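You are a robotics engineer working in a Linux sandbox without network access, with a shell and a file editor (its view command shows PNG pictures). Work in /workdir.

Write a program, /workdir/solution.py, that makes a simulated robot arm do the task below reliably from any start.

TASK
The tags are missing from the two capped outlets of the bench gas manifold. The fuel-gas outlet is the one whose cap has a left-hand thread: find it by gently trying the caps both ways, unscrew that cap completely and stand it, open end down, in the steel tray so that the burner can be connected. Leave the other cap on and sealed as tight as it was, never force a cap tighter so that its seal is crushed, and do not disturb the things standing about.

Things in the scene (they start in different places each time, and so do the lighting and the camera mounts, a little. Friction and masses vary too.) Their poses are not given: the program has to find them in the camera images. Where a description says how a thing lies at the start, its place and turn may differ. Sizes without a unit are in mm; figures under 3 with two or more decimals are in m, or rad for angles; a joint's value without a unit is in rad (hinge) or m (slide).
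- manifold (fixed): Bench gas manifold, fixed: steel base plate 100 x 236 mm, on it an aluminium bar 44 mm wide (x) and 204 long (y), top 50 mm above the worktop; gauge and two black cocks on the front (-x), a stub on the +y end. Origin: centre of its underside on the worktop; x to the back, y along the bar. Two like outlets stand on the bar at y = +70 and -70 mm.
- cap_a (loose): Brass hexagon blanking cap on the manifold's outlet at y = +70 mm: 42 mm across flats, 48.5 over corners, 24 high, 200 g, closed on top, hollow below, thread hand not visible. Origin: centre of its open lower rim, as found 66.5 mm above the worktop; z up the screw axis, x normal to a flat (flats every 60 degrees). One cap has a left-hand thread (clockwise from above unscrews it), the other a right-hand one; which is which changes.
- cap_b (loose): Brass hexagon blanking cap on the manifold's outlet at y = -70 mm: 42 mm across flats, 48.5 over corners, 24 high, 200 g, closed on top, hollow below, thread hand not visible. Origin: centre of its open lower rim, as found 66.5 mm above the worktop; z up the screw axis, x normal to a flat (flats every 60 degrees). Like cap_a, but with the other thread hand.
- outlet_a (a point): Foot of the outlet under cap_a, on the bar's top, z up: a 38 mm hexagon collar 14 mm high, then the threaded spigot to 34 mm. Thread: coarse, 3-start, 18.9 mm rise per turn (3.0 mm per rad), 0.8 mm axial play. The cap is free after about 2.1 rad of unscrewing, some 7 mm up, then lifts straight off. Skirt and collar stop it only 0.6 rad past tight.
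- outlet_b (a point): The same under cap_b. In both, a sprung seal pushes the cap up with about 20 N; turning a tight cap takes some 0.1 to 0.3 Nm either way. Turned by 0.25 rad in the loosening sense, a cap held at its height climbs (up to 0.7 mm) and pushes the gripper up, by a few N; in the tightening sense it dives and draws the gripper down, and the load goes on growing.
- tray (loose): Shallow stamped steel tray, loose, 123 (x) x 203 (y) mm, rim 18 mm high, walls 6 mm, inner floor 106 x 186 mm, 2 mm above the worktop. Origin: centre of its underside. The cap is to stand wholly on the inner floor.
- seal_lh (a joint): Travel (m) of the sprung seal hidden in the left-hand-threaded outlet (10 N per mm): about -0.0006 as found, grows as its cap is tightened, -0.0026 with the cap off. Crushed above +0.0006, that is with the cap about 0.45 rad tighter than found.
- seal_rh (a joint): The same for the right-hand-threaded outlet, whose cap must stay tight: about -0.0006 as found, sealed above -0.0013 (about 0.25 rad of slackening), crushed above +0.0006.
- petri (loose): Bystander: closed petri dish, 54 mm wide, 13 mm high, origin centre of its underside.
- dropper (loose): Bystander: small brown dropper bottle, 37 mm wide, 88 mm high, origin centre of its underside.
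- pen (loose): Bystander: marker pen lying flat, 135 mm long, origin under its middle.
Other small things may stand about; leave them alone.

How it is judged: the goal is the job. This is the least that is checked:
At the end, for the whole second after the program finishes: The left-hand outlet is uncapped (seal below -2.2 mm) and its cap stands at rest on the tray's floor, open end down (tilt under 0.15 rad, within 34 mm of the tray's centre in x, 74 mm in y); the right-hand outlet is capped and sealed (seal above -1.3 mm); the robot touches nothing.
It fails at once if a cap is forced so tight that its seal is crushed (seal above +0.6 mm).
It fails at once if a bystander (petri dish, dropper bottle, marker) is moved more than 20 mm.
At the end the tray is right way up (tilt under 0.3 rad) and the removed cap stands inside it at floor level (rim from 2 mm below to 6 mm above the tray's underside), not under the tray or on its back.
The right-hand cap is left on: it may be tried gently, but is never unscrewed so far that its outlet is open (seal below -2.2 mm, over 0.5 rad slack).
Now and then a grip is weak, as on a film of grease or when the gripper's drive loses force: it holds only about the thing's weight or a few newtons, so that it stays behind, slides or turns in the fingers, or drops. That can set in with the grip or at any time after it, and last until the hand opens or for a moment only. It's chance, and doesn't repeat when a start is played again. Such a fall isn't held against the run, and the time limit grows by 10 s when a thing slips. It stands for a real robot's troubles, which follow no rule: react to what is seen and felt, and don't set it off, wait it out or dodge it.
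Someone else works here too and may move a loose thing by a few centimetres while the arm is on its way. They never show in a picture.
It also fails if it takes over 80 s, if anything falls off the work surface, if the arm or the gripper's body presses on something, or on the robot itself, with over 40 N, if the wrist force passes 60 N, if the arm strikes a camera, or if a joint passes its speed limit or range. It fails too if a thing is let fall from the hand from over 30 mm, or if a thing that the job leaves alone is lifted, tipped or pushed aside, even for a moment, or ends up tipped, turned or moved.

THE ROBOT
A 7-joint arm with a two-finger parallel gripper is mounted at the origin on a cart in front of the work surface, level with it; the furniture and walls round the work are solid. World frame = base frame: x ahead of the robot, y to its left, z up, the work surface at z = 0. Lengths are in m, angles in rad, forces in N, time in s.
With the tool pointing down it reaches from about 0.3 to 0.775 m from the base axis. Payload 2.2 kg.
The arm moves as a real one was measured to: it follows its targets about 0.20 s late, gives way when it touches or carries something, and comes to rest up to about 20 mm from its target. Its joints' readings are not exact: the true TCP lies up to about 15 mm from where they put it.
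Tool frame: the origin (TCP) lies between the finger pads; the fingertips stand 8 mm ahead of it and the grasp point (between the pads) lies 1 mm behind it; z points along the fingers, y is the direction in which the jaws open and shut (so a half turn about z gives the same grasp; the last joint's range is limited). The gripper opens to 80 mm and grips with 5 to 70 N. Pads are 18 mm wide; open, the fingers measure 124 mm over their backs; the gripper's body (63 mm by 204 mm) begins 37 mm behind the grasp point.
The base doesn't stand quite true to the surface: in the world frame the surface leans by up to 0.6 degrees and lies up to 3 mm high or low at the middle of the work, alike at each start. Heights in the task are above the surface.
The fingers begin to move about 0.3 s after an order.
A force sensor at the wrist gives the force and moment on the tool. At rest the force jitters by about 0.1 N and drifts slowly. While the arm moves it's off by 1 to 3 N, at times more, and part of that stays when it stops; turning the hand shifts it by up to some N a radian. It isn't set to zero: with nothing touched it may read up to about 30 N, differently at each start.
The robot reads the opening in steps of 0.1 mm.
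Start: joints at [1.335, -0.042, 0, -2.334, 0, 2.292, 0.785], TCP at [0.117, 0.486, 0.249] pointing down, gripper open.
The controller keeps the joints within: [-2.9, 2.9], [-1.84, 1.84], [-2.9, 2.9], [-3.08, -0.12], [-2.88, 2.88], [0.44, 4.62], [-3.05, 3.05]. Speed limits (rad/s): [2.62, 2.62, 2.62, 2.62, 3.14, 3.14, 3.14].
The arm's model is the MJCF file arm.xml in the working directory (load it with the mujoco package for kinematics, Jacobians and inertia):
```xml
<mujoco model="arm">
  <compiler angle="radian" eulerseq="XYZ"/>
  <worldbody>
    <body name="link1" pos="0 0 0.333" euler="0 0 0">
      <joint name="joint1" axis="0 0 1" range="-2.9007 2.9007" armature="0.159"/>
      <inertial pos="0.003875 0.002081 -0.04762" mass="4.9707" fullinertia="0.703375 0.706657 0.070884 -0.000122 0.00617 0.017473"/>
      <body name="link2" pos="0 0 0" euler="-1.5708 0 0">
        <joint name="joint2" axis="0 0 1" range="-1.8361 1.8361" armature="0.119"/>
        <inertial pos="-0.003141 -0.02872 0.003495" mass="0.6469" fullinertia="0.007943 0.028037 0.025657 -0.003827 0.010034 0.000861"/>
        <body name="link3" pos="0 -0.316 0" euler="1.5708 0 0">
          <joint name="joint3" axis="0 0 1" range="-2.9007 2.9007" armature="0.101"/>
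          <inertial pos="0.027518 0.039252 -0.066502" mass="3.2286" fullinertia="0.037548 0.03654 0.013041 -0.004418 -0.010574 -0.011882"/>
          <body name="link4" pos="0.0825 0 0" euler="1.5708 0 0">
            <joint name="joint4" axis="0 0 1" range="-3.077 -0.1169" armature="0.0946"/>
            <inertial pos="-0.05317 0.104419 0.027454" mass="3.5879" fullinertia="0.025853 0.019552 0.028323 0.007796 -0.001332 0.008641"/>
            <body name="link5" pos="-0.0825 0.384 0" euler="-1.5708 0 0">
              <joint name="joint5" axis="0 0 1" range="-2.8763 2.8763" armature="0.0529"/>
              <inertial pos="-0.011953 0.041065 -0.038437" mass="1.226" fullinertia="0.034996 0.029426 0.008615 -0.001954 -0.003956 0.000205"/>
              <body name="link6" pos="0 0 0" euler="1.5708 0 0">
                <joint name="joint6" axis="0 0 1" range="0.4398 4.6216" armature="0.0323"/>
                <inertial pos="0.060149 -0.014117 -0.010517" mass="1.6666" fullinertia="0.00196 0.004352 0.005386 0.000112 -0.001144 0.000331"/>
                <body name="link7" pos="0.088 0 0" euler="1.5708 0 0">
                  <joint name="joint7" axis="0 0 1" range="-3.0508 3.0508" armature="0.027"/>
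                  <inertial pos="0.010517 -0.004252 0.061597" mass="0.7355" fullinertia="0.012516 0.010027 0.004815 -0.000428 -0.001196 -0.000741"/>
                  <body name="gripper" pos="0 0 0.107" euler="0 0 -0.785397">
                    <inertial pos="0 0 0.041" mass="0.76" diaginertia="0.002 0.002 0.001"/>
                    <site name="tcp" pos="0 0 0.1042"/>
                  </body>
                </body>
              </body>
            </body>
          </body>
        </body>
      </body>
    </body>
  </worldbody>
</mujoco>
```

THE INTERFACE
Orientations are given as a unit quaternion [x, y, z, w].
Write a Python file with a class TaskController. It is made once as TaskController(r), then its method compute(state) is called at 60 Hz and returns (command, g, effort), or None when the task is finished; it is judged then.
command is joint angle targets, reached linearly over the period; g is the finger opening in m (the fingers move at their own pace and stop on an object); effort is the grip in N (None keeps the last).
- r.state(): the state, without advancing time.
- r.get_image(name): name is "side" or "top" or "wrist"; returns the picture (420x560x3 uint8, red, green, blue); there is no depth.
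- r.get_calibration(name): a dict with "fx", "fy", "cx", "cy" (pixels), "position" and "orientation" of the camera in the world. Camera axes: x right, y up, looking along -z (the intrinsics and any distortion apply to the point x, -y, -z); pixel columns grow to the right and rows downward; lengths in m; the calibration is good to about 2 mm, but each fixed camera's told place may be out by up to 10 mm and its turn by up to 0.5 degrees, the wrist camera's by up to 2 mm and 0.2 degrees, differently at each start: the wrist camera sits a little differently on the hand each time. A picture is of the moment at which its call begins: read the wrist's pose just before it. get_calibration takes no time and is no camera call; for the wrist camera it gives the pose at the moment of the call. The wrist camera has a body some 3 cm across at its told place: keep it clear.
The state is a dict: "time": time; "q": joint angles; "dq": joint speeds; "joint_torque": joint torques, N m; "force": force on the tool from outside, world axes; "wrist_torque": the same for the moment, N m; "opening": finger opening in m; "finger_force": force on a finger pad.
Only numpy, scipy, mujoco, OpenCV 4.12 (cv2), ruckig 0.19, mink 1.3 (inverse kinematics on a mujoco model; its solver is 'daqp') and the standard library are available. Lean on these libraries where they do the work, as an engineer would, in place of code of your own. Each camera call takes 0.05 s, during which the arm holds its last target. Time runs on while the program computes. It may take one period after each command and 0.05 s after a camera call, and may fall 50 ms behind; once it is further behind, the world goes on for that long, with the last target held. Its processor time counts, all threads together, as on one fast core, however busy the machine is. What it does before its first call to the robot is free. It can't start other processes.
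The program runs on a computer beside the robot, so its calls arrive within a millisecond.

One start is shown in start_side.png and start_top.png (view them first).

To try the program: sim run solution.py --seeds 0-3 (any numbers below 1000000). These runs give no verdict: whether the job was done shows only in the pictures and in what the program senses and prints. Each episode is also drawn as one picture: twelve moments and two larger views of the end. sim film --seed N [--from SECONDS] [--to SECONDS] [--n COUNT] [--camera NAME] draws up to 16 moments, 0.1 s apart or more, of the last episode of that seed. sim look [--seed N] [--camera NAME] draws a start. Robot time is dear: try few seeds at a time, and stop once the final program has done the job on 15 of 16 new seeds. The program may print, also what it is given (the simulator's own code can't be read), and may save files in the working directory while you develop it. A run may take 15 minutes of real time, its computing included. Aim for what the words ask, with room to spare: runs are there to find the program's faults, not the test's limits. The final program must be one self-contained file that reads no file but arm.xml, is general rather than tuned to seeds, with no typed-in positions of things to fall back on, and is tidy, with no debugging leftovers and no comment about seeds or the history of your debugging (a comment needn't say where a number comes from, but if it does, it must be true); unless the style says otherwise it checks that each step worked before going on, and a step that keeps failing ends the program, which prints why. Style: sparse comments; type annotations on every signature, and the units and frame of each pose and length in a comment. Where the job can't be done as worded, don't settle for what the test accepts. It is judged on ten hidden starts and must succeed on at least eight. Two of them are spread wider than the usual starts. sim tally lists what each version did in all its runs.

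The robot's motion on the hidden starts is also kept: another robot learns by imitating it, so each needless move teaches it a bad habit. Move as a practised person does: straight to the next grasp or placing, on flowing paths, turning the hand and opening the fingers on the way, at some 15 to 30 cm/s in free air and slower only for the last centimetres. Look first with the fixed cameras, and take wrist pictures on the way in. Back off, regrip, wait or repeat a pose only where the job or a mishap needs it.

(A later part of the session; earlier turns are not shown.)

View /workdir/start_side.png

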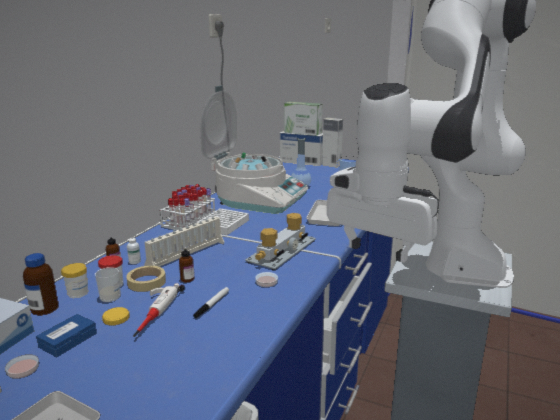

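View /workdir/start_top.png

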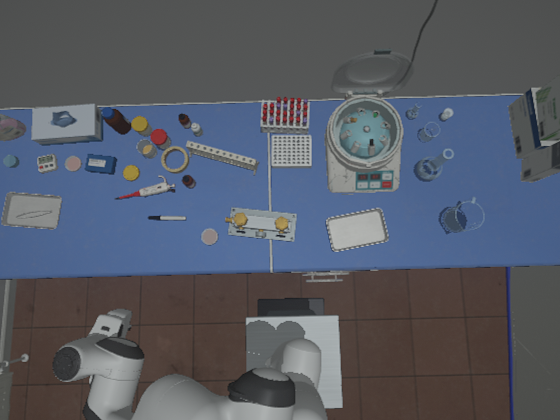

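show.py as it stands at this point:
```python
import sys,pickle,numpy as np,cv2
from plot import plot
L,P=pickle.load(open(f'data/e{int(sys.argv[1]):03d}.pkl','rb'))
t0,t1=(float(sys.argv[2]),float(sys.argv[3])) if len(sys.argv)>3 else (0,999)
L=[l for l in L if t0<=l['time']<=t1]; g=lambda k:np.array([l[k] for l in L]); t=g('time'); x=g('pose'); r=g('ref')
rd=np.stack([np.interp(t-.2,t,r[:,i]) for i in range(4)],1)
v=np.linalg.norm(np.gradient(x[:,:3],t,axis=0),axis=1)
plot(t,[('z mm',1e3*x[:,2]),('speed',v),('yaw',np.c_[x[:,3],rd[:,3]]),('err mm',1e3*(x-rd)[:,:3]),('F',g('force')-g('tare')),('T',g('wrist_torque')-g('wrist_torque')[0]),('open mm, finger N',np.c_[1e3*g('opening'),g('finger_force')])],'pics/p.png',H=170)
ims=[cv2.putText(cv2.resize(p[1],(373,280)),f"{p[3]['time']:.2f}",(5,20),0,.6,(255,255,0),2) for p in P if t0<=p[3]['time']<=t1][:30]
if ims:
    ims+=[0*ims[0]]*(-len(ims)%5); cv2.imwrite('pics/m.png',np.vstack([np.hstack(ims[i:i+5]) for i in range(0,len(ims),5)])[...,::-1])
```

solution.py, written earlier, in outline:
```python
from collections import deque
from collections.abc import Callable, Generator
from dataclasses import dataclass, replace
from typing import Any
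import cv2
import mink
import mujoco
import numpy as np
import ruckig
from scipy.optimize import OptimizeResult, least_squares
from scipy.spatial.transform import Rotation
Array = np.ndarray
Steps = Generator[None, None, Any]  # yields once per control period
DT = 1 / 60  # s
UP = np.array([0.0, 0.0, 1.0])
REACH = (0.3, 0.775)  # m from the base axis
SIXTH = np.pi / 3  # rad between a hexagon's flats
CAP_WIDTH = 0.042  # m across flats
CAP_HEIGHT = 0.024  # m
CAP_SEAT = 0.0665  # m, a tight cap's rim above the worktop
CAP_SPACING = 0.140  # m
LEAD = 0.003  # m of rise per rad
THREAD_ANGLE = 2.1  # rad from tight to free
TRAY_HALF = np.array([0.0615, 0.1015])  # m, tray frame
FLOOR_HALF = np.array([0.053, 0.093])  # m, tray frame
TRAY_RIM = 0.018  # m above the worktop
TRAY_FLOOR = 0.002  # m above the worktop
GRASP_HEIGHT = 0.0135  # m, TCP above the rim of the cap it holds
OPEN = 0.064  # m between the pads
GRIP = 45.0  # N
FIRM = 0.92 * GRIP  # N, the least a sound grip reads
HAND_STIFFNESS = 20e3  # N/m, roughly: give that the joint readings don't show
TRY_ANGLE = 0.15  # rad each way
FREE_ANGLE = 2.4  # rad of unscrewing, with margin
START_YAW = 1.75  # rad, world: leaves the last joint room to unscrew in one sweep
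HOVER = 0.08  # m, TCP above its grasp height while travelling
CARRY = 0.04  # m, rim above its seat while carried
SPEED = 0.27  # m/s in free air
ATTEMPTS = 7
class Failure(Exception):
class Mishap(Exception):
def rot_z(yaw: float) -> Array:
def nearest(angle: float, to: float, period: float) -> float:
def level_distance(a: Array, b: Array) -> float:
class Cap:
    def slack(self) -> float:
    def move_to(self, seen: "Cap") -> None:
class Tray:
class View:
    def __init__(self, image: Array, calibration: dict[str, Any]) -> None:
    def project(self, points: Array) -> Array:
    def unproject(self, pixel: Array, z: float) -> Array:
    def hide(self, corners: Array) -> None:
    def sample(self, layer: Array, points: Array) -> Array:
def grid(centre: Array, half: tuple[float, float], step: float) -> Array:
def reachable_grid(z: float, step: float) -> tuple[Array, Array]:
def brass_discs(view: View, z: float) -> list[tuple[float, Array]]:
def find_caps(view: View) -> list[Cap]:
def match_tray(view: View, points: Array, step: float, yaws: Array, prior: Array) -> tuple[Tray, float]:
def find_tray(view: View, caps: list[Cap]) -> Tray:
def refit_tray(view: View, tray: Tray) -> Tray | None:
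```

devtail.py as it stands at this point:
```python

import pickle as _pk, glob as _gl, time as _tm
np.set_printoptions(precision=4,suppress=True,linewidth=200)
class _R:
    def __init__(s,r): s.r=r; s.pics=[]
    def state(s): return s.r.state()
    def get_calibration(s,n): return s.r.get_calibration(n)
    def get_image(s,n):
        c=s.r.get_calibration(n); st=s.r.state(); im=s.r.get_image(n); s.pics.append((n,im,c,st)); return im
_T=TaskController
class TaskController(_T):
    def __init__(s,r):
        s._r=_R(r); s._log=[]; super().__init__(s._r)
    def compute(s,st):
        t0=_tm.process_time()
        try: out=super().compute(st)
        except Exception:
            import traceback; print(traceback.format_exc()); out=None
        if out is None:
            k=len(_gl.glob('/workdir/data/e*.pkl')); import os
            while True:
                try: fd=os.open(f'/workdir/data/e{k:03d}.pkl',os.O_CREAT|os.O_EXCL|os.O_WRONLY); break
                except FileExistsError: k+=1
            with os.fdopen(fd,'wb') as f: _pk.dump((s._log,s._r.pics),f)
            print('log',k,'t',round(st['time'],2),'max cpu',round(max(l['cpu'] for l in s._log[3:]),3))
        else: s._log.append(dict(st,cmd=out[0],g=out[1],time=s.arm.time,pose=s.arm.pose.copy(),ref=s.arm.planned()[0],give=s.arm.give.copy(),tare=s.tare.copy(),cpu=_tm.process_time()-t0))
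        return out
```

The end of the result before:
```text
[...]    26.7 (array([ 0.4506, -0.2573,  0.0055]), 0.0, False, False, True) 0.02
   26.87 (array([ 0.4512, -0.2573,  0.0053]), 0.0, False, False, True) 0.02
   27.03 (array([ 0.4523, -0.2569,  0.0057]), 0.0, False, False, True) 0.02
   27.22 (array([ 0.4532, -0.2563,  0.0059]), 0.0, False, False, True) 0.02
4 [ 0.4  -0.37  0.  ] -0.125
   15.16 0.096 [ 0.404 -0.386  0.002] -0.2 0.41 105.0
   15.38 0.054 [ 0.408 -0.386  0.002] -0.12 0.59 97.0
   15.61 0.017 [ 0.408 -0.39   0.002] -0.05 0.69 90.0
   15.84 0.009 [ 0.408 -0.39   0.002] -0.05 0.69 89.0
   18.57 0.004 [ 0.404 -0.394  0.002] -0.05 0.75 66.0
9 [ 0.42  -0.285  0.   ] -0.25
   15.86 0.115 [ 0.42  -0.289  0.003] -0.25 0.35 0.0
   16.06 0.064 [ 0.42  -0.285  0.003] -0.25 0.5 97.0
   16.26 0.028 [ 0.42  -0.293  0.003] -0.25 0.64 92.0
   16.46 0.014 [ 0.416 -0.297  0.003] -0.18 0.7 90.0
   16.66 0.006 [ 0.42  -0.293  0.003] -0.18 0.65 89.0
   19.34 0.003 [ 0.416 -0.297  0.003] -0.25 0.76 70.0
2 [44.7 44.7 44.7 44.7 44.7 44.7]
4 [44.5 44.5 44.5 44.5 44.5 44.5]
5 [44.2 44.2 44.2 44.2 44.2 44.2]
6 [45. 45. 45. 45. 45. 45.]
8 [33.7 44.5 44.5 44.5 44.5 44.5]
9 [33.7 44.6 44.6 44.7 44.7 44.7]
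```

```bash
cd /workdir; mk(){ (cat solution.py devtail.py; echo "PLAN=$1"; cat inject.py) > $2; }
mk "[('tray',.16)]" inj1.py; mk "[('slack',2.37),('seat',.04),('tray',.14)]" inj2.py
sim run inj1.py --seeds 5,8; sim run inj2.py --seeds 6,9
```

```text
seed 5: ran (11.84 s, 0.14 s of it while the program computed)
  peaks (forces smoothed over 0.04 s; joint_speed as a share of its limit): {'wrist_N': 12.9, 'joint_speed': 0.45}
  printed:
    5.1 s: turned clockwise, the cap climbs +2.3 mm per rad
    inject tray 0.16 8.72
    9.5 s: the cap dropped
    Stopped: the cap fell open end up, and the hand can't right it
    log 11 t 10.54 max cpu 0.043
seed 8: ran (12.5 s, 0.08 s of it while the program computed)
  peaks (forces smoothed over 0.04 s; joint_speed as a share of its limit): {'wrist_N': 9.65, 'joint_speed': 0.45}; upsets: ['tray was moved 16 mm at 9.6 s']
  printed:
    4.9 s: turned clockwise, the cap climbs +3.0 mm per rad
    inject tray 0.16 9.28
    10.2 s: the cap dropped
    Stopped: the cap fell open end up, and the hand can't right it
    log 12 t 11.2 max cpu 0.05
seed 5 drawn, picture: /workdir/pics/film_34_5.png
seed 8 drawn, picture: /workdir/pics/film_34_8.png
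2 run
seed 6: ran (21.26 s, 0.16 s of it while the program computed)
  peaks (forces smoothed over 0.04 s; joint_speed as a share of its limit): {'wrist_N': 12.47, 'joint_speed': 0.55}
  printed:
    5.2 s: turned clockwise, the cap climbs +3.0 mm per rad
    inject slack 2.37 7.34
    7.7 s: the grip went weak
    inject seat 0.04 12.11
    12.9 s: the cap dropped
    inject tray 0.14 18.07
    18.9 s: the cap dropped
    Stopped: the cap fell open end up, and the hand can't right it
    log 14 t 19.96 max cpu 0.063
seed 9: ran (15.79 s, 0.09 s of it while the program computed)
  peaks (forces smoothed over 0.04 s; joint_speed as a share of its limit): {'wrist_N': 10.3, 'joint_speed': 0.55}; upsets: ['tray was moved 22 mm at 13.2 s']
  printed:
    4.9 s: turned clockwise, the cap climbs +2.1 mm per rad
    inject slack 2.37 7.03
    7.4 s: the grip went weak
    inject seat 0.04 12.07
    12.9 s: the cap dropped
    Stopped: the cap fell open end up, and the hand can't right it
    log 13 t 14.49 max cpu 0.05
seed 6 drawn, picture: /workdir/pics/film_36_6.png
seed 9 drawn, picture: /workdir/pics/film_36_9.png
2 run
```

```bash
cd /workdir; python - <<'E'
import pickle,cv2,numpy as np
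rows=[]
for k in (11,12,13,14):
    L,P=pickle.load(open(f'data/e{k:03d}.pkl','rb')); rows.append(P[-1][1])
cv2.imwrite('pics/m.png',np.vstack([np.hstack(rows[:2]),np.hstack(rows[2:])])[...,::-1])
E
sim film --seed 8 --from 9.4 --to 10.5 --n 12 --camera wrist
```

View /workdir/pics/m.png

```text
picture: /workdir/pics/part_1_8.png
```

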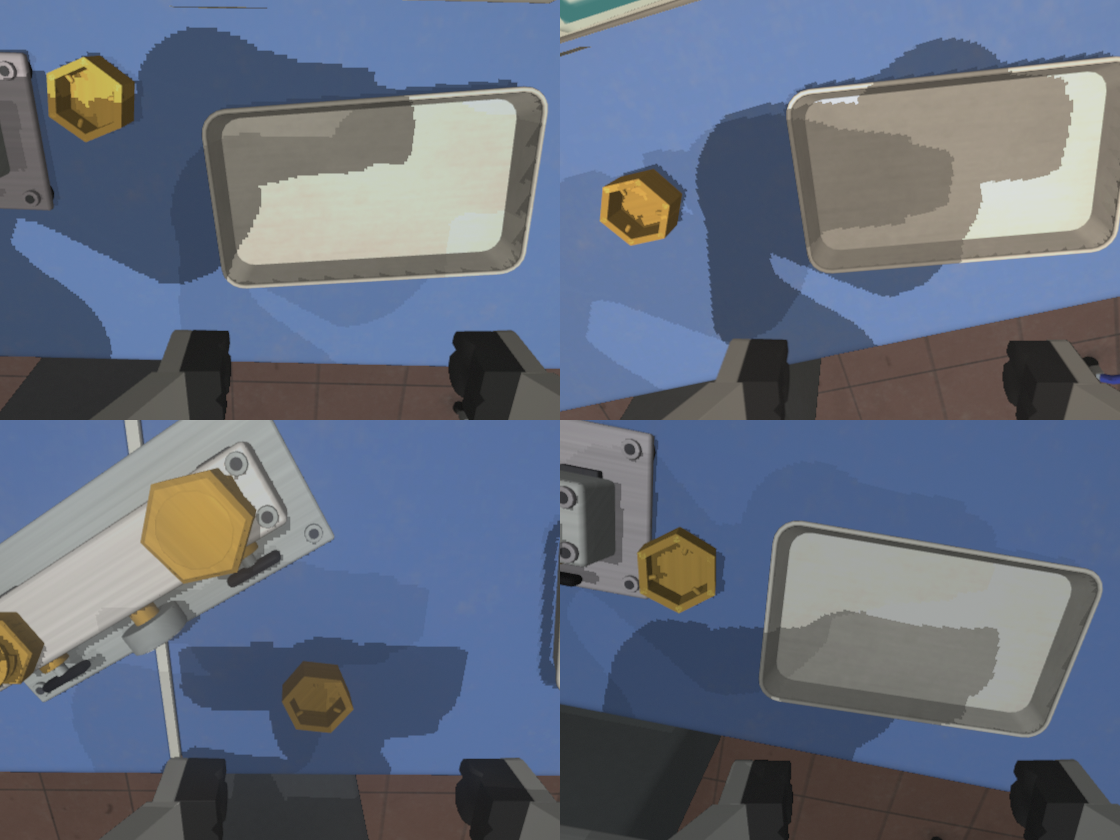

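View /workdir/pics/part_1_8.png

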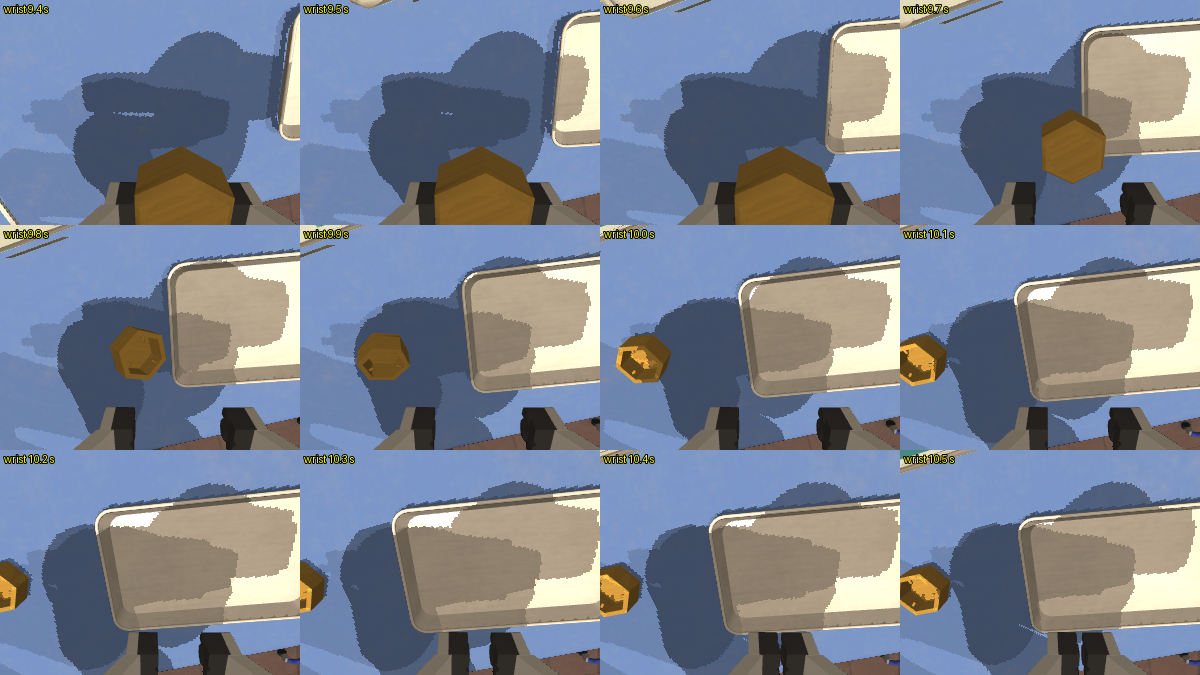

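```bash
cd /workdir; cat solution.py devtail.py > dev.py; sim run dev.py --seeds 100-107 | grep -v drawn; cat > weak.py <<'E'
import pickle,glob,numpy as np,sys
for f in sorted(glob.glob('data/e*.pkl'))[1:]:
    k=int(f[-7:-4])
    if 10<=k<=14: continue
    L,P=pickle.load(open(f,'rb')); g=lambda k:np.array([l[k] for l in L]); t=g('time');ff=g('finger_force');c=g('g')<.01;op=g('opening')
    out=[]
    for s in np.flatnonzero(c[1:]&~c[:-1])+1:
        e=s
        while e<len(t)-1 and c[e]: e+=1
        a=s+np.argmax(ff[s:e]>43); w=[i for i in range(a+2,e) if ff[i]<43]
        out.append(f'{t[e]-t[a]:.1f}s'+(f' WEAK@{t[w[0]]-t[a]:.1f} {np.median(ff[w[0]:e+10]):.0f}N' if w else ''))
    print(k,out)
E
python weak.py
```

```text
seed 100: ran (14.92 s, 0.09 s of it while the program computed)
  peaks (forces smoothed over 0.04 s; joint_speed as a share of its limit): {'wrist_N': 12.67, 'joint_speed': 0.45}
  printed:
    5.2 s: turned clockwise, the cap climbs +2.1 mm per rad
    Done: the left-hand cap stands in the tray.
    log 17 t 13.62 max cpu 0.047
seed 101: ran (19.36 s, 0.09 s of it while the program computed)
  peaks (forces smoothed over 0.04 s; joint_speed as a share of its limit): {'wrist_N': 12.46, 'joint_speed': 0.45}
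  printed:
    5.1 s: turned clockwise, the cap climbs -1.4 mm per rad
    6.9 s: the right-hand cap is seen +0.01 rad from how it was found
    10.2 s: turned clockwise, the cap climbs +3.2 mm per rad
    Done: the left-hand cap stands in the tray.
    log 18 t 18.06 max cpu 0.054
seed 102: ran (18.73 s, 0.1 s of it while the program computed)
  peaks (forces smoothed over 0.04 s; joint_speed as a share of its limit): {'wrist_N': 10.72, 'joint_speed': 0.51}; upsets: ['tray was moved 26 mm at 13.4 s']
  printed:
    5.0 s: turned clockwise, the cap climbs -1.8 mm per rad
    6.8 s: the right-hand cap is seen +0.02 rad from how it was found
    10.1 s: turned clockwise, the cap climbs +3.1 mm per rad
    Done: the left-hand cap stands in the tray.
    log 16 t 17.43 max cpu 0.063
seed 103: ran (14.32 s, 0.07 s of it while the program computed)
  peaks (forces smoothed over 0.04 s; joint_speed as a share of its limit): {'wrist_N': 14.07, 'joint_speed': 0.45}; upsets: ['tray was moved 18 mm at 8.8 s']
  printed:
    5.3 s: turned clockwise, the cap climbs +2.5 mm per rad
    Done: the left-hand cap stands in the tray.
    log 15 t 13.03 max cpu 0.055
seed 104: ran (16.96 s, 0.11 s of it while the program computed)
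  peaks (forces smoothed over 0.04 s; joint_speed as a share of its limit): {'wrist_N': 11.02, 'joint_speed': 0.45}
  printed:
    5.0 s: the grip went weak
    7.5 s: turned clockwise, the cap climbs +1.9 mm per rad
    Done: the left-hand cap stands in the tray.
    log 19 t 15.66 max cpu 0.051
seed 105: ran (20.16 s, 0.09 s of it while the program computed)
  peaks (forces smoothed over 0.04 s; joint_speed as a share of its limit): {'wrist_N': 14.17, 'joint_speed': 0.47}; upsets: ['tray was moved 29 mm at 14.9 s']
  printed:
    3.9 s: the grip went weak
    6.5 s: turned clockwise, the cap climbs -1.2 mm per rad
    8.3 s: the right-hand cap is seen +0.01 rad from how it was found
    11.6 s: turned clockwise, the cap climbs +2.7 mm per rad
    Done: the left-hand cap stands in the tray.
    log 22 t 18.86 max cpu 0.051
seed 106: ran (14.3 s, 0.08 s of it while the program computed)
  peaks (forces smoothed over 0.04 s; joint_speed as a share of its limit): {'wrist_N': 13.11, 'joint_speed': 0.45}
  printed:
    5.4 s: turned clockwise, the cap climbs +2.3 mm per rad
    Done: the left-hand cap stands in the tray.
    log 20 t 13.0 max cpu 0.054
seed 107: ran (19.03 s, 0.08 s of it while the program computed)
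  peaks (forces smoothed over 0.04 s; joint_speed as a share of its limit): {'wrist_N': 12.67, 'joint_speed': 0.45}
  printed:
    5.2 s: turned clockwise, the cap climbs -1.7 mm per rad
    7.0 s: the right-hand cap is seen +0.00 rad from how it was found
    10.4 s: turned clockwise, the cap climbs +3.1 mm per rad
    Done: the left-hand cap stands in the tray.
    log 21 t 17.73 max cpu 0.052
8 run
1 ['4.3s', '4.3s WEAK@0.2 9N']
2 ['4.3s', '4.3s']
3 ['4.3s WEAK@0.2 5N', '4.3s']
4 ['2.3s', '7.7s']
5 ['1.8s', '2.5s', '7.4s']
6 ['7.6s']
7 ['0.4s WEAK@0.2 12N', '7.5s WEAK@1.2 39N']
8 ['2.1s', '0.4s WEAK@0.2 11N', '7.4s']
9 ['0.9s WEAK@0.7 11N', '1.7s', '7.3s']
15 ['7.5s']
16 ['2.1s', '7.1s']
17 ['8.2s']
18 ['2.1s', '7.7s']
19 ['1.2s WEAK@1.1 18N', '7.8s']
20 ['7.5s']
21 ['2.1s', '7.2s']
22 ['0.3s WEAK@0.2 14N', '2.1s', '7.1s']
```

```bash
cd /workdir; python - <<'E'
import pickle,cv2,numpy as np
ims=[]
for k in range(15,23):
    L,P=pickle.load(open(f'data/e{k:03d}.pkl','rb')); ims.append(cv2.resize(P[-1][1],(420,315)))
    g=lambda k:np.array([l[k] for l in L]); x=g('pose'); c=g('g')<.01; s=np.flatnonzero(c[1:]&~c[:-1])[-1]+50; z0=x[s,2]
    i=s+np.argmax(x[s:,2]>z0+.009); d=np.linalg.norm(x[i:,:2]-x[i,:2],axis=1); j=i+np.argmax(d>.005); e=i+np.argmax(d>.02)
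    F=g('force'); print(k,'rise mm at 5 mm sideways',round(1e3*(x[j,2]-z0),1),'at 20',round(1e3*(x[e,2]-z0),1),'F range in lift',np.ptp(F[i:e],axis=0).round(1),'touch dz',round(1e3*(z0-x[i:,2].min()),1))
cv2.imwrite('pics/m.png',np.vstack([np.hstack(ims[:4]),np.hstack(ims[4:])])[...,::-1])
E
python show.py 17; cp pics/p.png pics/p2.png; python - <<'E'
import pickle,cv2,numpy as np
ims=[cv2.resize(pickle.load(open(f'/workdir/data/e{k:03d}.pkl','rb'))[1][-1][1],(420,315)) for k in range(15,23)]
cv2.imwrite('/workdir/pics/m.png',np.vstack([np.hstack(ims[:4]),np.hstack(ims[4:])])[...,::-1])
E
sed -n '/the job$/,$p' solution.py
```

View /workdir/pics/m.png

View /workdir/pics/p2.png

```text
15 rise mm at 5 mm sideways 42.7 at 20 43.0 F range in lift [1.1 2.3 2.3] touch dz 65.1
16 rise mm at 5 mm sideways 40.4 at 20 40.3 F range in lift [1.5 2.6 2.3] touch dz 66.2
17 rise mm at 5 mm sideways 41.7 at 20 41.5 F range in lift [1.5 2.2 2.4] touch dz 67.0
18 rise mm at 5 mm sideways 35.8 at 20 43.1 F range in lift [2.3 3.  2.8] touch dz 64.4
19 rise mm at 5 mm sideways 42.3 at 20 40.7 F range in lift [2.6 2.7 2.9] touch dz 67.8
20 rise mm at 5 mm sideways 42.4 at 20 40.3 F range in lift [3.7 2.3 3. ] touch dz 67.2
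21 rise mm at 5 mm sideways 42.1 at 20 42.2 F range in lift [1.6 1.9 2.5] touch dz 65.2
22 rise mm at 5 mm sideways 41.7 at 20 40.1 F range in lift [2.7 2.  2.9] touch dz 65.8
# ---------------------------------------------------------------- the job

class TaskController:
    def __init__(self, r: Any) -> None:
        self.robot = r
        self.state = r.state()
        self.arm = Arm(self.state)
        self.forces = deque([np.array(self.state["force"])], maxlen=6)
        self.tare = self.forces[0]  # N, world
        self.grips = deque([0.0], maxlen=3)  # N
        self.opening = OPEN
        self.holding = False
        self.twist = 0.0  # rad, the hand's yaw less that of the cap it holds
        self.ahead = DT
        self.last_picture = -np.inf
        self.blocked: list[float] = []  # rad, world: hand yaws that met something
        self.caps: list[Cap] = []
        self.tray: Tray
        self.overview: View
        self.job = self.work()

    def compute(self, state: dict[str, Any]) -> tuple[Array, float, float] | None:
        self.state = state
        self.arm.sense(state)
        self.forces.append(np.array(state["force"]))
        self.grips.append(state["finger_force"])
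        try:
            next(self.job)
        except StopIteration:
            return None
        return self.arm.command(self.ahead), self.opening, GRIP

    def work(self) -> Steps:
        try:
            self.overview = yield from self.look("top")
            self.caps = find_caps(self.overview)
            self.tray = find_tray(self.overview, self.caps)
            for cap in self.caps:
                if (yield from self.persist(self.try_thread, cap)):
                    break
                yield from self.persist(self.leave_tight, cap)
            else:
                raise Failure("both caps feel right-handed")
            yield from self.persist(self.move_to_tray, cap)
            print("Done: the left-hand cap stands in the tray.")
        except Failure as reason:
            print(f"Stopped: {reason}")
            self.arm.halt()
        yield from self.finish(-0.05)

    def persist(self, step: Callable[[Cap], Steps], cap: Cap) -> Steps:
        """Do a step with the cap in hand, taking a new grasp after each mishap."""
        for attempt in range(ATTEMPTS):
            try:
                if attempt:
                    yield from self.recover(cap)
                    if self.stands_in_tray(cap):
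                        return None
                if not self.holding:
                    yield from self.reach(cap)
                    yield from self.close(cap)
                return (yield from step(cap))
            except Mishap as mishap:
                print(f"{self.arm.time:.1f} s: {mishap}")
        raise Failure(f"{step.__name__} went wrong {ATTEMPTS} times")

    # ---- sensing

    def force(self) -> Array:
        """N on the tool, world axes, since the last zeroing."""
        return np.mean(self.forces, 0) - self.tare

    def zero_force(self) -> None:
        self.tare = np.mean(self.forces, 0)

    def look(self, camera: str) -> Steps:
        self.ahead = DT + 0.025  # s: the target is held during the call, so lead it by half of that
        yield
        self.ahead = DT
        calibration = self.robot.get_calibration(camera)
        view = View(self.robot.get_image(camera), calibration)
        self.arm.sense(self.robot.state())
        self.last_picture = self.arm.time
        return view

    def hide_outlets(self, view: View) -> View:
        for cap in self.caps:
            shape = np.vstack([CAP_SHAPE, COLLAR_SHAPE]) * [1.1, 1.1, 1.0]
            shape = shape if cap.on_outlet else shape * [0.9, 0.9, 0.75]
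            view.hide(np.vstack([shape @ rot_z(yaw).T for yaw in (0.0, SIXTH / 2)]) + cap.seat)
        return view

    def above(self, cap: Cap) -> float:
        """Metres of the TCP above its grasp height."""
        return self.arm.pose[2] - cap.pos[2] - GRASP_HEIGHT

    def check_grip(self, cap: Cap) -> None:
        """Follow the cap's turn for as long as the pads sit firmly on its flats."""
        if max(self.grips) < FIRM:
            raise Mishap("the grip went weak")
        if abs(self.state["opening"] - CAP_WIDTH) > 0.0015:
            raise Mishap("the cap slipped in the fingers")
        cap.yaw = self.arm.pose[3] - self.twist

    def check_carried(self, cap: Cap) -> None:
        cap.pos = self.arm.pose[:3] - GRASP_HEIGHT * UP
        if self.state["opening"] < CAP_WIDTH - 0.006:
            if self.arm.climb < -0.02:
                self.arm.halt()
            raise Mishap("the cap dropped")

    def stands_in_tray(self, cap: Cap) -> bool:
        offset = (cap.pos - self.tray.pos) @ rot_z(self.tray.yaw)  # m, tray frame
        within_walls = (np.abs(offset[:2]) < FLOOR_HALF - 0.016).all()
        return bool(within_walls and offset[2] < TRAY_FLOOR + 0.008 and cap.lean < 0.12)

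    # ---- elementary moves

    def finish(self, early: float = 0.0, holding: Cap | None = None) -> Steps:
        """Follow the path until `early` seconds before the arm reaches its end."""
        while self.arm.time_left() > early:
            yield
            if holding is not None:
                self.check_grip(holding)

    def reach(self, cap: Cap) -> Steps:
        """Swoop onto a cap; go all the way down once two wrist pictures agree on its pose."""
        arm = self.arm
        wish = self.grasp_yaw(cap)
        yaw, sightings, falling, wary = wish, 0, False, False
        hover = max(HOVER, cap.seat[2] + 0.035 - cap.pos[2])
        arm.aim(cap.pos + (GRASP_HEIGHT + hover) * UP, yaw)
        while sightings < 2 or not falling or arm.time_left() > 0.25:
            yield
            above, changed = self.above(cap), False
            in_view = above > 0.035 and level_distance(arm.pose, cap.pos) < 0.8 * above
            if in_view and arm.time - self.last_picture > 0.1:
                view = yield from self.look("wrist")
                fit = refit_cap(view if cap.on_outlet else self.hide_outlets(view), cap)
                if fit is not None:
                    agrees = abs(fit.yaw - cap.yaw) < 0.08 and np.linalg.norm(fit.pos - cap.pos) < 0.008
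                    if agrees or sightings < 2 or not cap.on_outlet:
                        cap.move_to(fit)
                        if cap.on_outlet:
                            yaw = nearest(cap.yaw + np.pi / 2, yaw if sightings and agrees else wish, SIXTH)
                        sightings, changed = sightings + 1 if agrees else 1, True
            if not falling and level_distance(arm.planned()[0], cap.pos) < 0.05:
                falling = changed = True
                self.zero_force()
            if not (cap.on_outlet or wary) and arm.planned()[0, 2] < cap.seat[2] + 0.02:
                wary = changed = True  # the hand's body is getting down among things
            if changed:
                height = hover if not falling else hover - 0.035 if sightings < 2 else 0.0
                arm.aim(cap.pos + (GRASP_HEIGHT + height) * UP, yaw, rise=0.04 if wary else 0.1)
            if falling and np.linalg.norm(self.force()) > (7 if wary else 14):
                arm.halt()
                self.blocked.append(yaw)
                raise Mishap("the hand met something on the way down")
            if arm.time_left() < -0.8:
                raise Mishap("the cap can't be made out in the wrist pictures")
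        if cap.found_yaw is None:
            self.register(cap)

    def register(self, cap: Cap) -> None:
        """Note an untouched cap's pose. The first one also tells how far out the top camera is."""
        if cap is self.caps[0]:
            shift = cap.pos - cap.seat
            self.caps[1].seat = self.caps[1].pos = self.caps[1].pos + shift
            self.tray.pos = self.tray.pos + shift
        cap.seat, cap.found_yaw = cap.pos, cap.yaw

    def grasp_yaw(self, cap: Cap) -> float:
        """A hand yaw (rad, world) with room to unscrew or, for a fallen cap, clear of what is near."""
        if cap.on_outlet:
            return START_YAW - np.clip(cap.slack, 0.0, START_YAW)
        # m, from the cap along the hand's axes
        body = grid(np.array([0.0, 0.0, 0.05]), (0.036, 0.108), 0.006)
        fingers = grid(np.zeros(3), (0.012, 0.051), 0.003)

        def beyond_tray(points: Array) -> Array:
            return (np.abs((points - self.tray.pos) @ rot_z(self.tray.yaw))[..., :2] - TRAY_HALF).max(-1)

        def cost(yaw: float) -> float:
            over, tips = (part @ rot_z(yaw).T + cap.pos for part in (body, fingers))
            clutter = self.overview.sample(~self.overview.worktop, over) * (beyond_tray(over) > 0.01)
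            on_rim = np.abs(beyond_tray(tips) + 0.004) < 0.007
            on_outlet = sum(np.linalg.norm((tips - c.seat)[..., :2], axis=-1) < 0.028 for c in self.caps)
            low = cap.pos[2] < cap.seat[2] - 0.03
            askew = abs(nearest(cap.yaw + np.pi / 2, yaw, SIXTH) - yaw)  # the closing pads square it up
            tried = sum(abs(nearest(old, yaw, np.pi) - yaw) < 0.3 for old in self.blocked)
            return (low * 2 * clutter.mean() + 4 * (on_rim + on_outlet).mean() + 0.4 * askew + tried
                    + 0.03 * abs(yaw - self.arm.pose[3]))

        square = nearest(cap.yaw + np.pi / 2, 0.4, SIXTH) + SIXTH * np.arange(-1, 3)
        return min((yaw + off for yaw in square for off in (-0.25, 0.0, 0.25)), key=cost)

    def close(self, cap: Cap) -> Steps:
        arm = self.arm
        self.opening, self.holding = 0.0, True
        deadline = arm.time + 1.1
        while self.state["opening"] > CAP_WIDTH + 0.012 and arm.time < deadline:
            self.zero_force()
            yield
        arm.in_contact = True
        while (min(self.grips) < FIRM or self.state["opening"] > CAP_WIDTH + 0.001) and arm.time < deadline:
            yield
        arm.halt()
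        self.twist = nearest(np.pi / 2, arm.pose[3] - cap.yaw, SIXTH)
        self.check_grip(cap)

    def release(self, gap: float = 0.005) -> Steps:
        """Open the fingers; return once they are `gap` metres wider than the cap."""
        self.opening, self.holding = OPEN, False
        deadline = self.arm.time + 1.5
        while self.state["opening"] < CAP_WIDTH + gap:
            if self.arm.time > deadline:
                raise Failure("the fingers don't open")
            yield
        self.arm.in_contact = False

    def turn_to(self, cap: Cap, slack: float) -> None:
        """Start turning a held cap gently, at its height, to `slack` rad clockwise of how it was found."""
        self.arm.aim(self.arm.goal[:3], cap.found_yaw - slack + self.twist, spin=0.6)

    # ---- steps

    def try_thread(self, cap: Cap) -> Steps:
        """Rock the cap both ways; True if it climbs when turned clockwise."""
        slacks, heights = [], []
        for slack in (-TRY_ANGLE, TRY_ANGLE):
            self.turn_to(cap, slack)
            while self.arm.time_left() > 0.17:
                yield
                self.check_grip(cap)
                slacks.append(cap.slack)
                heights.append(self.arm.pose[2] + self.state["force"][2] / HAND_STIFFNESS)
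        lead = np.polyfit(slacks, heights, 1)[0]  # m per rad
        print(f"{self.arm.time:.1f} s: turned clockwise, the cap climbs {1000 * lead:+.1f} mm per rad")
        if abs(lead) < 0.3 * LEAD:
            raise Mishap("the thread's hand can't be felt")
        return lead > 0

    def leave_tight(self, cap: Cap) -> Steps:
        """Turn the cap back to how it was found, and check that while setting off for the other one."""
        arm = self.arm
        self.turn_to(cap, 0.0)
        yield from self.finish(0.1, cap)
        yield from self.release()
        arm.aim(cap.pos + (GRASP_HEIGHT + HOVER) * UP, arm.goal[3])
        while arm.planned()[0, 2] < cap.pos[2] + GRASP_HEIGHT + 0.025:
            yield
        if cap is self.caps[0]:
            arm.aim(self.caps[1].pos + (GRASP_HEIGHT + HOVER) * UP, START_YAW)
        while self.above(cap) < 0.04 and arm.time_left() > 0:
            yield
        fit = refit_cap((yield from self.look("wrist")), cap)
        if fit is not None:
            cap.yaw = fit.yaw
        how = "felt" if fit is None else "seen"
        print(f"{arm.time:.1f} s: the right-hand cap is {how} {cap.slack:+.2f} rad from how it was found")
        if abs(cap.slack) > 0.07:
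            raise Mishap("the right-hand cap is not as tight as it was")

    def move_to_tray(self, cap: Cap) -> Steps:
        if cap.on_outlet:
            yield from self.unscrew(cap)
        yield from self.lift(cap)
        yield from self.carry(cap)
        yield from self.let_go(cap)

    def unscrew(self, cap: Cap) -> Steps:
        """Turn clockwise, rising with the thread and yielding to what pushes on the hand."""
        arm = self.arm
        start, turn = arm.goal.copy(), FREE_ANGLE - cap.slack
        if turn < 0.05:
            return
        arm.aim(start[:3], start[3] - turn, spin=1.4)
        yielded = np.zeros(3)  # m, world
        while arm.time_left() > 0.2:
            force = self.force()
            yielded = np.clip(yielded + DT * (force - np.clip(force, -2.5, 2.5)) / 400, -0.008, 0.008)
            arm.give = yielded + LEAD * (start[3] - arm.planned()[0, 3]) * UP
            yield
            self.check_grip(cap)
            cap.pos = arm.pose[:3] - GRASP_HEIGHT * UP
            if np.linalg.norm(force) > 30:
                raise Mishap("the cap binds on its thread")

    def lift(self, cap: Cap) -> Steps:
        """Raise the cap straight up until it can go sideways."""
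        arm = self.arm
        arm.hold(arm.goal + np.append(arm.give, 0.0))
        start = arm.pose[2]
        top = cap.seat[2] + CARRY + GRASP_HEIGHT
        arm.aim(np.append(arm.goal[:2], top), arm.goal[3], rise=0.1 if cap.on_outlet else 0.2)
        self.zero_force()
        while arm.pose[2] < start + 0.003 or arm.planned()[0, 2] < top - 0.014:
            yield
            if arm.pose[2] < start + 0.002:
                self.check_grip(cap)
            if self.force()[2] < -16 or arm.time_left() < -1.0:
                cap.found_yaw = cap.yaw + FREE_ANGLE - 0.6  # leaves 0.6 rad more to turn
                raise Mishap("the cap doesn't come off")
            if self.state["opening"] < CAP_WIDTH - 0.006:
                raise Mishap("the cap stayed behind")
        cap.on_outlet = arm.in_contact = False

    def carry(self, cap: Cap) -> Steps:
        """Take the cap down until the tray's floor bears it, finding the tray anew on the way."""
        arm = self.arm
        seen = falling = low = False
        height = arm.goal[2]
        arm.aim(np.append(self.tray.pos[:2], height), self.tray.yaw)
        while not (falling and self.force()[2] > (3.0 if low and abs(arm.climb) < 0.012 else 10.0)):
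            yield
            self.check_carried(cap)
            clearance = cap.pos[2] - self.tray.pos[2]
            changed, low = False, clearance < 0.022
            if (clearance > 0.06 and level_distance(arm.pose, self.tray.pos) < 0.075
                    and arm.time - self.last_picture > 0.1):
                tray = refit_tray((yield from self.look("wrist")), self.tray)
                if tray is not None:
                    self.tray, seen, changed = tray, True, True
            if not falling and level_distance(arm.planned()[0], self.tray.pos) < 0.05:
                falling = changed = True
                self.zero_force()
            if changed and falling and seen:
                goal = self.tray.pos + (TRAY_FLOOR + GRASP_HEIGHT + 0.012) * UP
                arm.aim(goal, self.tray.yaw, rise=0.14, creep=0.028)
            elif changed:
                arm.aim(np.append(self.tray.pos[:2], height - 0.025 * falling), self.tray.yaw, rise=0.14)
            if arm.time_left() < -1.4:
                raise Failure("the tray's floor is not felt" if seen else "the tray can't be made out")
        arm.halt()
        arm.in_contact = True

    def let_go(self, cap: Cap) -> Steps:
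        """Open the fingers, rise, and check from above where the cap stands."""
        arm = self.arm
        yield from self.release()
        arm.aim(arm.goal[:3] + 0.09 * UP, arm.goal[3])
        yield from self.finish(0.15)
        view = yield from self.look("wrist")
        self.tray = refit_tray(view, self.tray) or self.tray
        fit = refit_cap(view, cap)
        if fit is not None:
            cap.move_to(fit)
        if fit is None or not self.stands_in_tray(cap):
            raise Mishap("the cap is not seen standing on the tray's floor")

    # ---- after a mishap

    def recover(self, cap: Cap) -> Steps:
        """Grip again on the spot if the pads still face the flats; else back off and find the cap."""
        arm = self.arm
        if arm.in_contact:
            arm.halt()
            yield from self.finish(-0.1)
            in_place = abs(self.above(cap)) < 0.004 and abs(self.state["opening"] - CAP_WIDTH) < 0.0015
            room = not cap.on_outlet or arm.pose[3] - (FREE_ANGLE - cap.slack) > -1.4
            yield from self.release(0.013)
            if in_place and room:
                yield from self.close(cap)
                return
        self.opening, self.holding = OPEN, False
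        height = cap.seat[2] + GRASP_HEIGHT + HOVER + (0.0 if cap.on_outlet else 0.02)
        arm.aim(np.append(cap.pos[:2], height), arm.pose[3], rise=0.2)
        yield from self.finish(0.4 if cap.on_outlet else 0.1)
        if not cap.on_outlet:
            yield from self.search(cap)

    def search(self, cap: Cap) -> Steps:
        """Find a cap that has left the hand: under the hand, or else where the top camera points."""
        arm = self.arm
        for _ in range(3):
            view = yield from self.look("wrist")
            if level_distance(arm.pose, self.tray.pos) < 0.2:
                self.tray = refit_tray(view, self.tray) or self.tray
            fit = self.spot(view, cap)
            if fit is not None:
                cap.move_to(fit)
                if cap.lean > 0.7:
                    raise Failure("the cap fell on its side, and the hand can't right it")
                if not cap.on_outlet and open_end_up(view, cap):
                    raise Failure("the cap fell open end up, and the hand can't right it")
                return
            discs = brass_discs((yield from self.look("top")), CAP_HEIGHT)
            places = [p for _, p in discs if min(level_distance(p, c.seat) for c in self.caps) > 0.045]
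            place = min(places, key=lambda p: level_distance(p, cap.pos), default=cap.seat)
            arm.aim(np.append(place[:2], arm.goal[2]), arm.goal[3])
            yield from self.finish(0.1)
        raise Failure("the fallen cap is not seen standing anywhere")

    def spot(self, view: View, cap: Cap) -> Cap | None:
        """The cap, if a wrist picture shows it back on its outlet, or on the bench or the bar."""
        fit = refit_cap(view, replace(cap, pos=cap.seat + 0.005 * UP, on_outlet=True))
        if fit is not None and level_distance(fit.pos, cap.seat) < 0.008 and fit.pos[2] > cap.seat[2] - 0.004:
            return fit
        self.hide_outlets(view)
        for z in cap.seat[2] - CAP_SEAT + np.array([0.0, 0.05]):
            for place, outline in brass_outlines(view, z):
                fit = fit_outline(view, outline, replace(cap, pos=place))
                if fit is not None and -0.012 < fit.pos[2] - z < 0.04:
                    return fit
        return None
```

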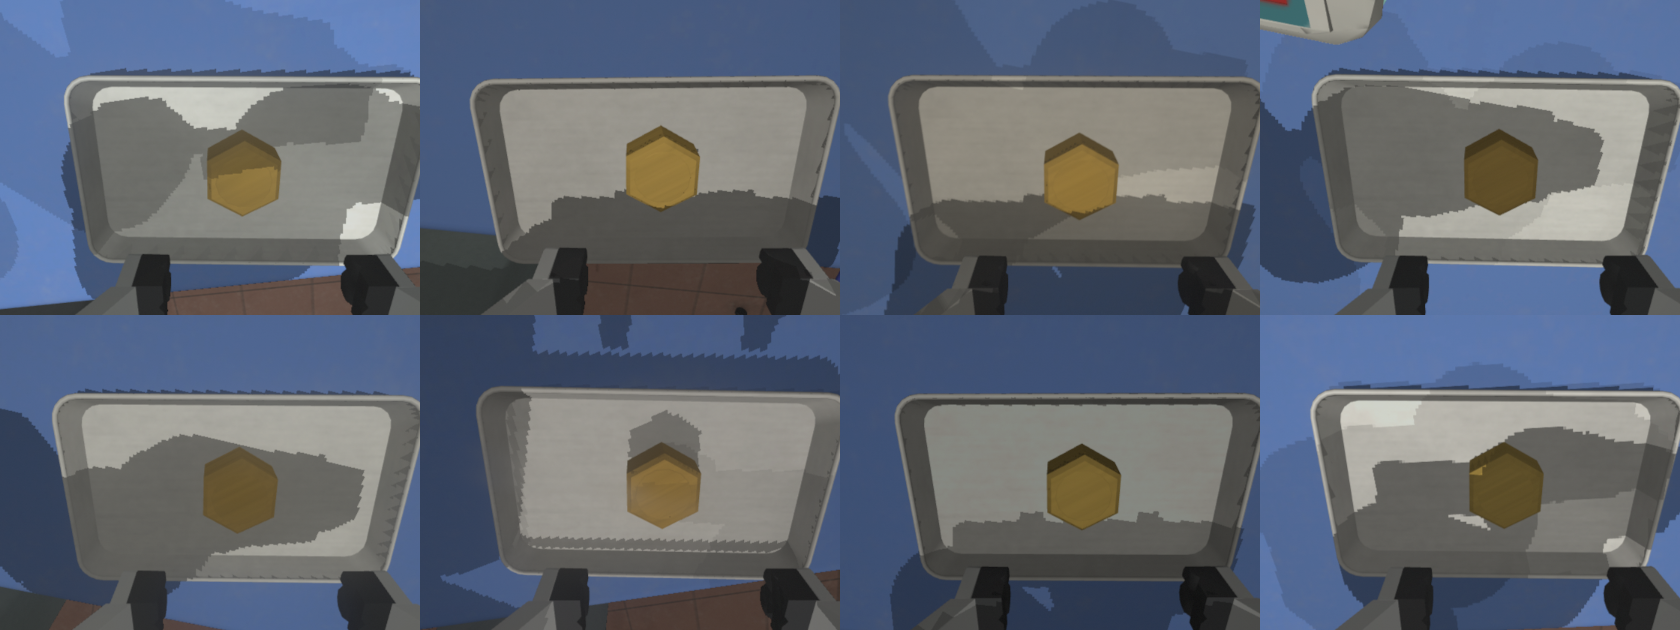

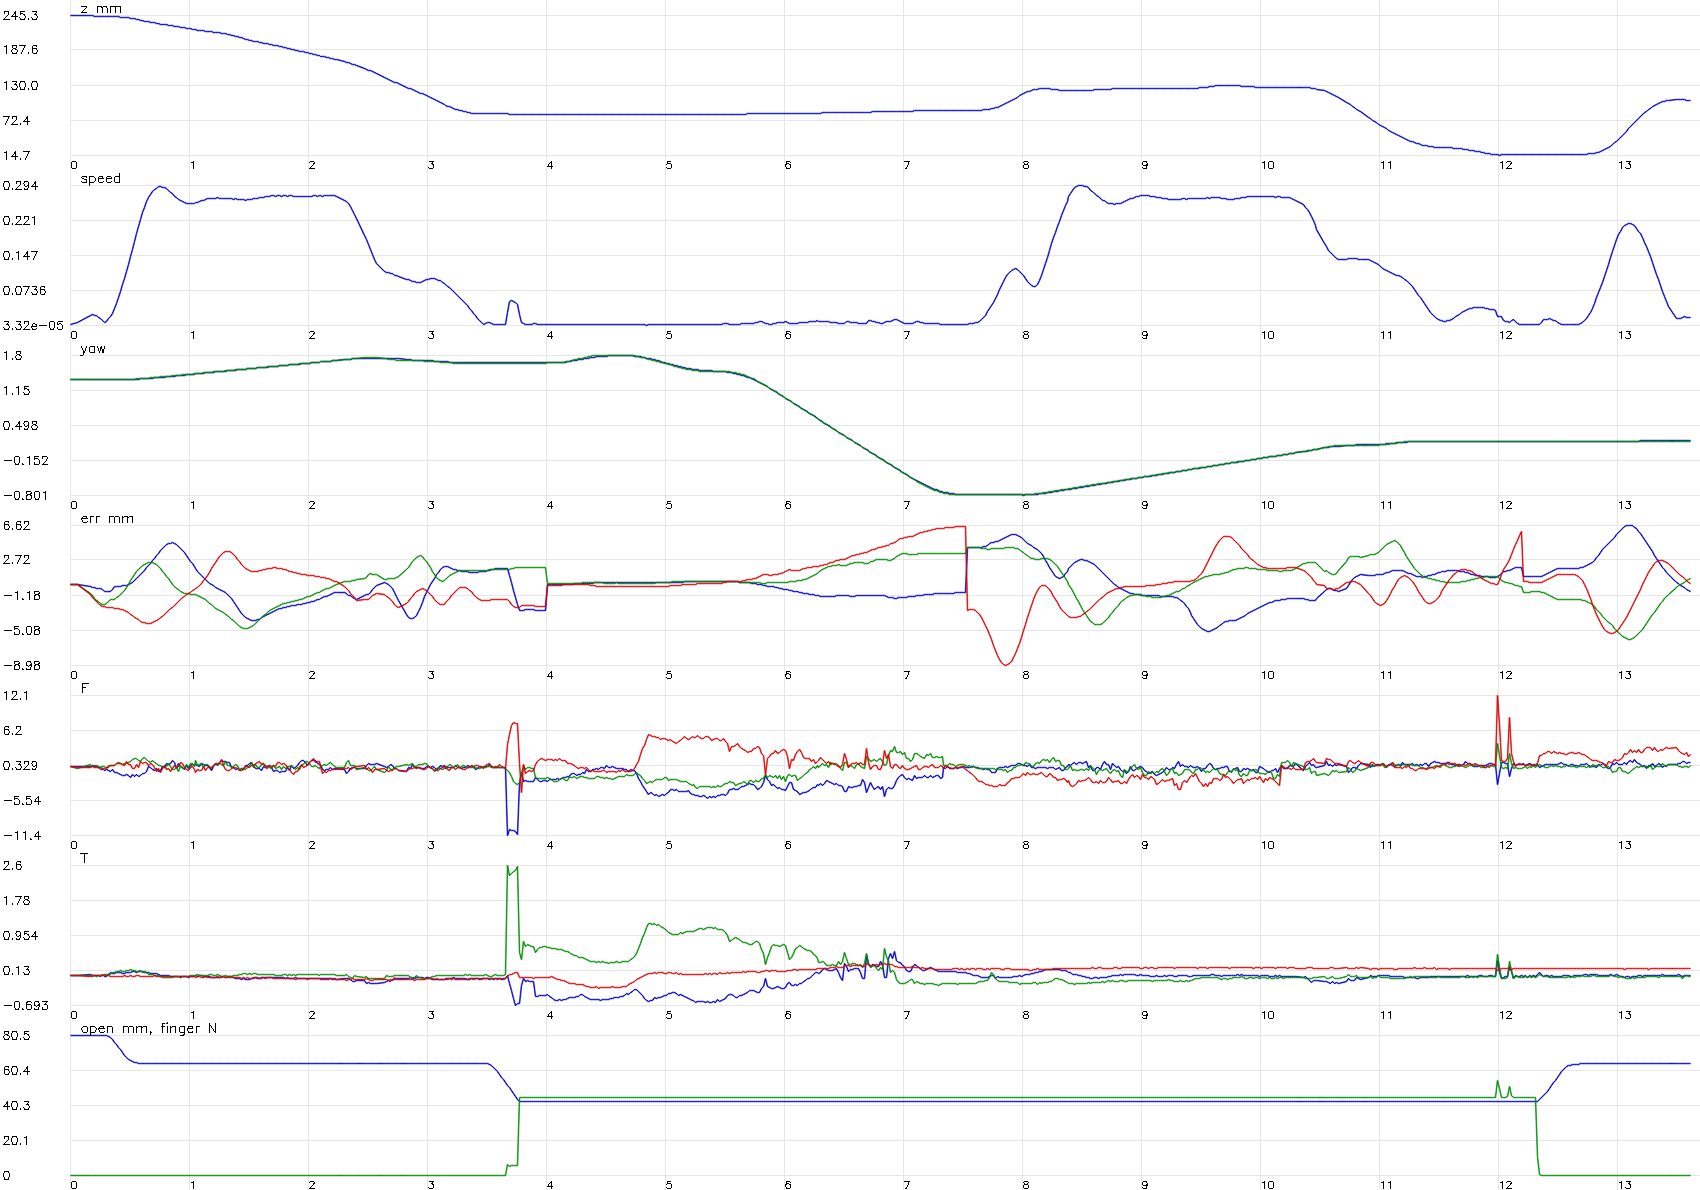

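```bash
cd /workdir; cat > t_w.py <<'E'
from solution import *
import pickle
np.set_printoptions(precision=2,suppress=True)
for k in [1,2,3,4,5,6,7,8,9,12,13]+list(range(15,23)):
    L,P=pickle.load(open(f'data/e{k:03d}.pkl','rb')); B=[];S=[];W=[]
    for p in P[1:]:
        if p[0]!='wrist': continue
        im=p[1].astype('f4'); w=(im[...,0]-im[...,2])/(im[...,0]+im[...,2]+10); v=View(*p[1:3]); K=np.ones((9,9))
        b=cv2.erode(v.brass,K)>0; s=cv2.erode((v.steel&(im[...,0]-im[...,1]<25)).astype('u1'),K)>0
        if b.sum()>500: B.append(np.percentile(w[b],2))
        S.append(np.percentile(w[s],97)); W.append(np.percentile(w[v.worktop],[50,90]))
    print(k,'brass min',round(min(B),2),'steel max',round(max(S),2),'worktop',np.median(W,0))
E
python t_w.py
```

```text
1 brass min 0.21 steel max 0.12 worktop [-0.27 -0.24]
2 brass min 0.28 steel max 0.07 worktop [-0.23 -0.21]
3 brass min 0.35 steel max 0.07 worktop [-0.25 -0.23]
4 brass min 0.35 steel max 0.04 worktop [-0.27 -0.25]
5 brass min 0.33 steel max 0.06 worktop [-0.28 -0.25]
6 brass min 0.36 steel max 0.14 worktop [-0.25 -0.23]
7 brass min 0.33 steel max 0.03 worktop [-0.29 -0.27]
8 brass min 0.24 steel max 0.08 worktop [-0.27 -0.25]
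9 brass min 0.34 steel max 0.07 worktop [-0.27 -0.24]
12 brass min 0.36 steel max 0.14 worktop [-0.23 -0.21]
13 brass min 0.2 steel max 0.13 worktop [-0.27 -0.25]
15 brass min 0.22 steel max 0.02 worktop [-0.29 -0.26]
16 brass min 0.34 steel max 0.04 worktop [-0.27 -0.24]
17 brass min 0.28 steel max 0.09 worktop [-0.25 -0.22]
18 brass min 0.33 steel max 0.04 worktop [-0.27 -0.25]
19 brass min 0.25 steel max 0.06 worktop [-0.27 -0.24]
20 brass min 0.2 steel max 0.04 worktop [-0.26 -0.24]
21 brass min 0.32 steel max 0.04 worktop [-0.28 -0.26]
22 brass min 0.33 steel max 0.07 worktop [-0.27 -0.25]
```

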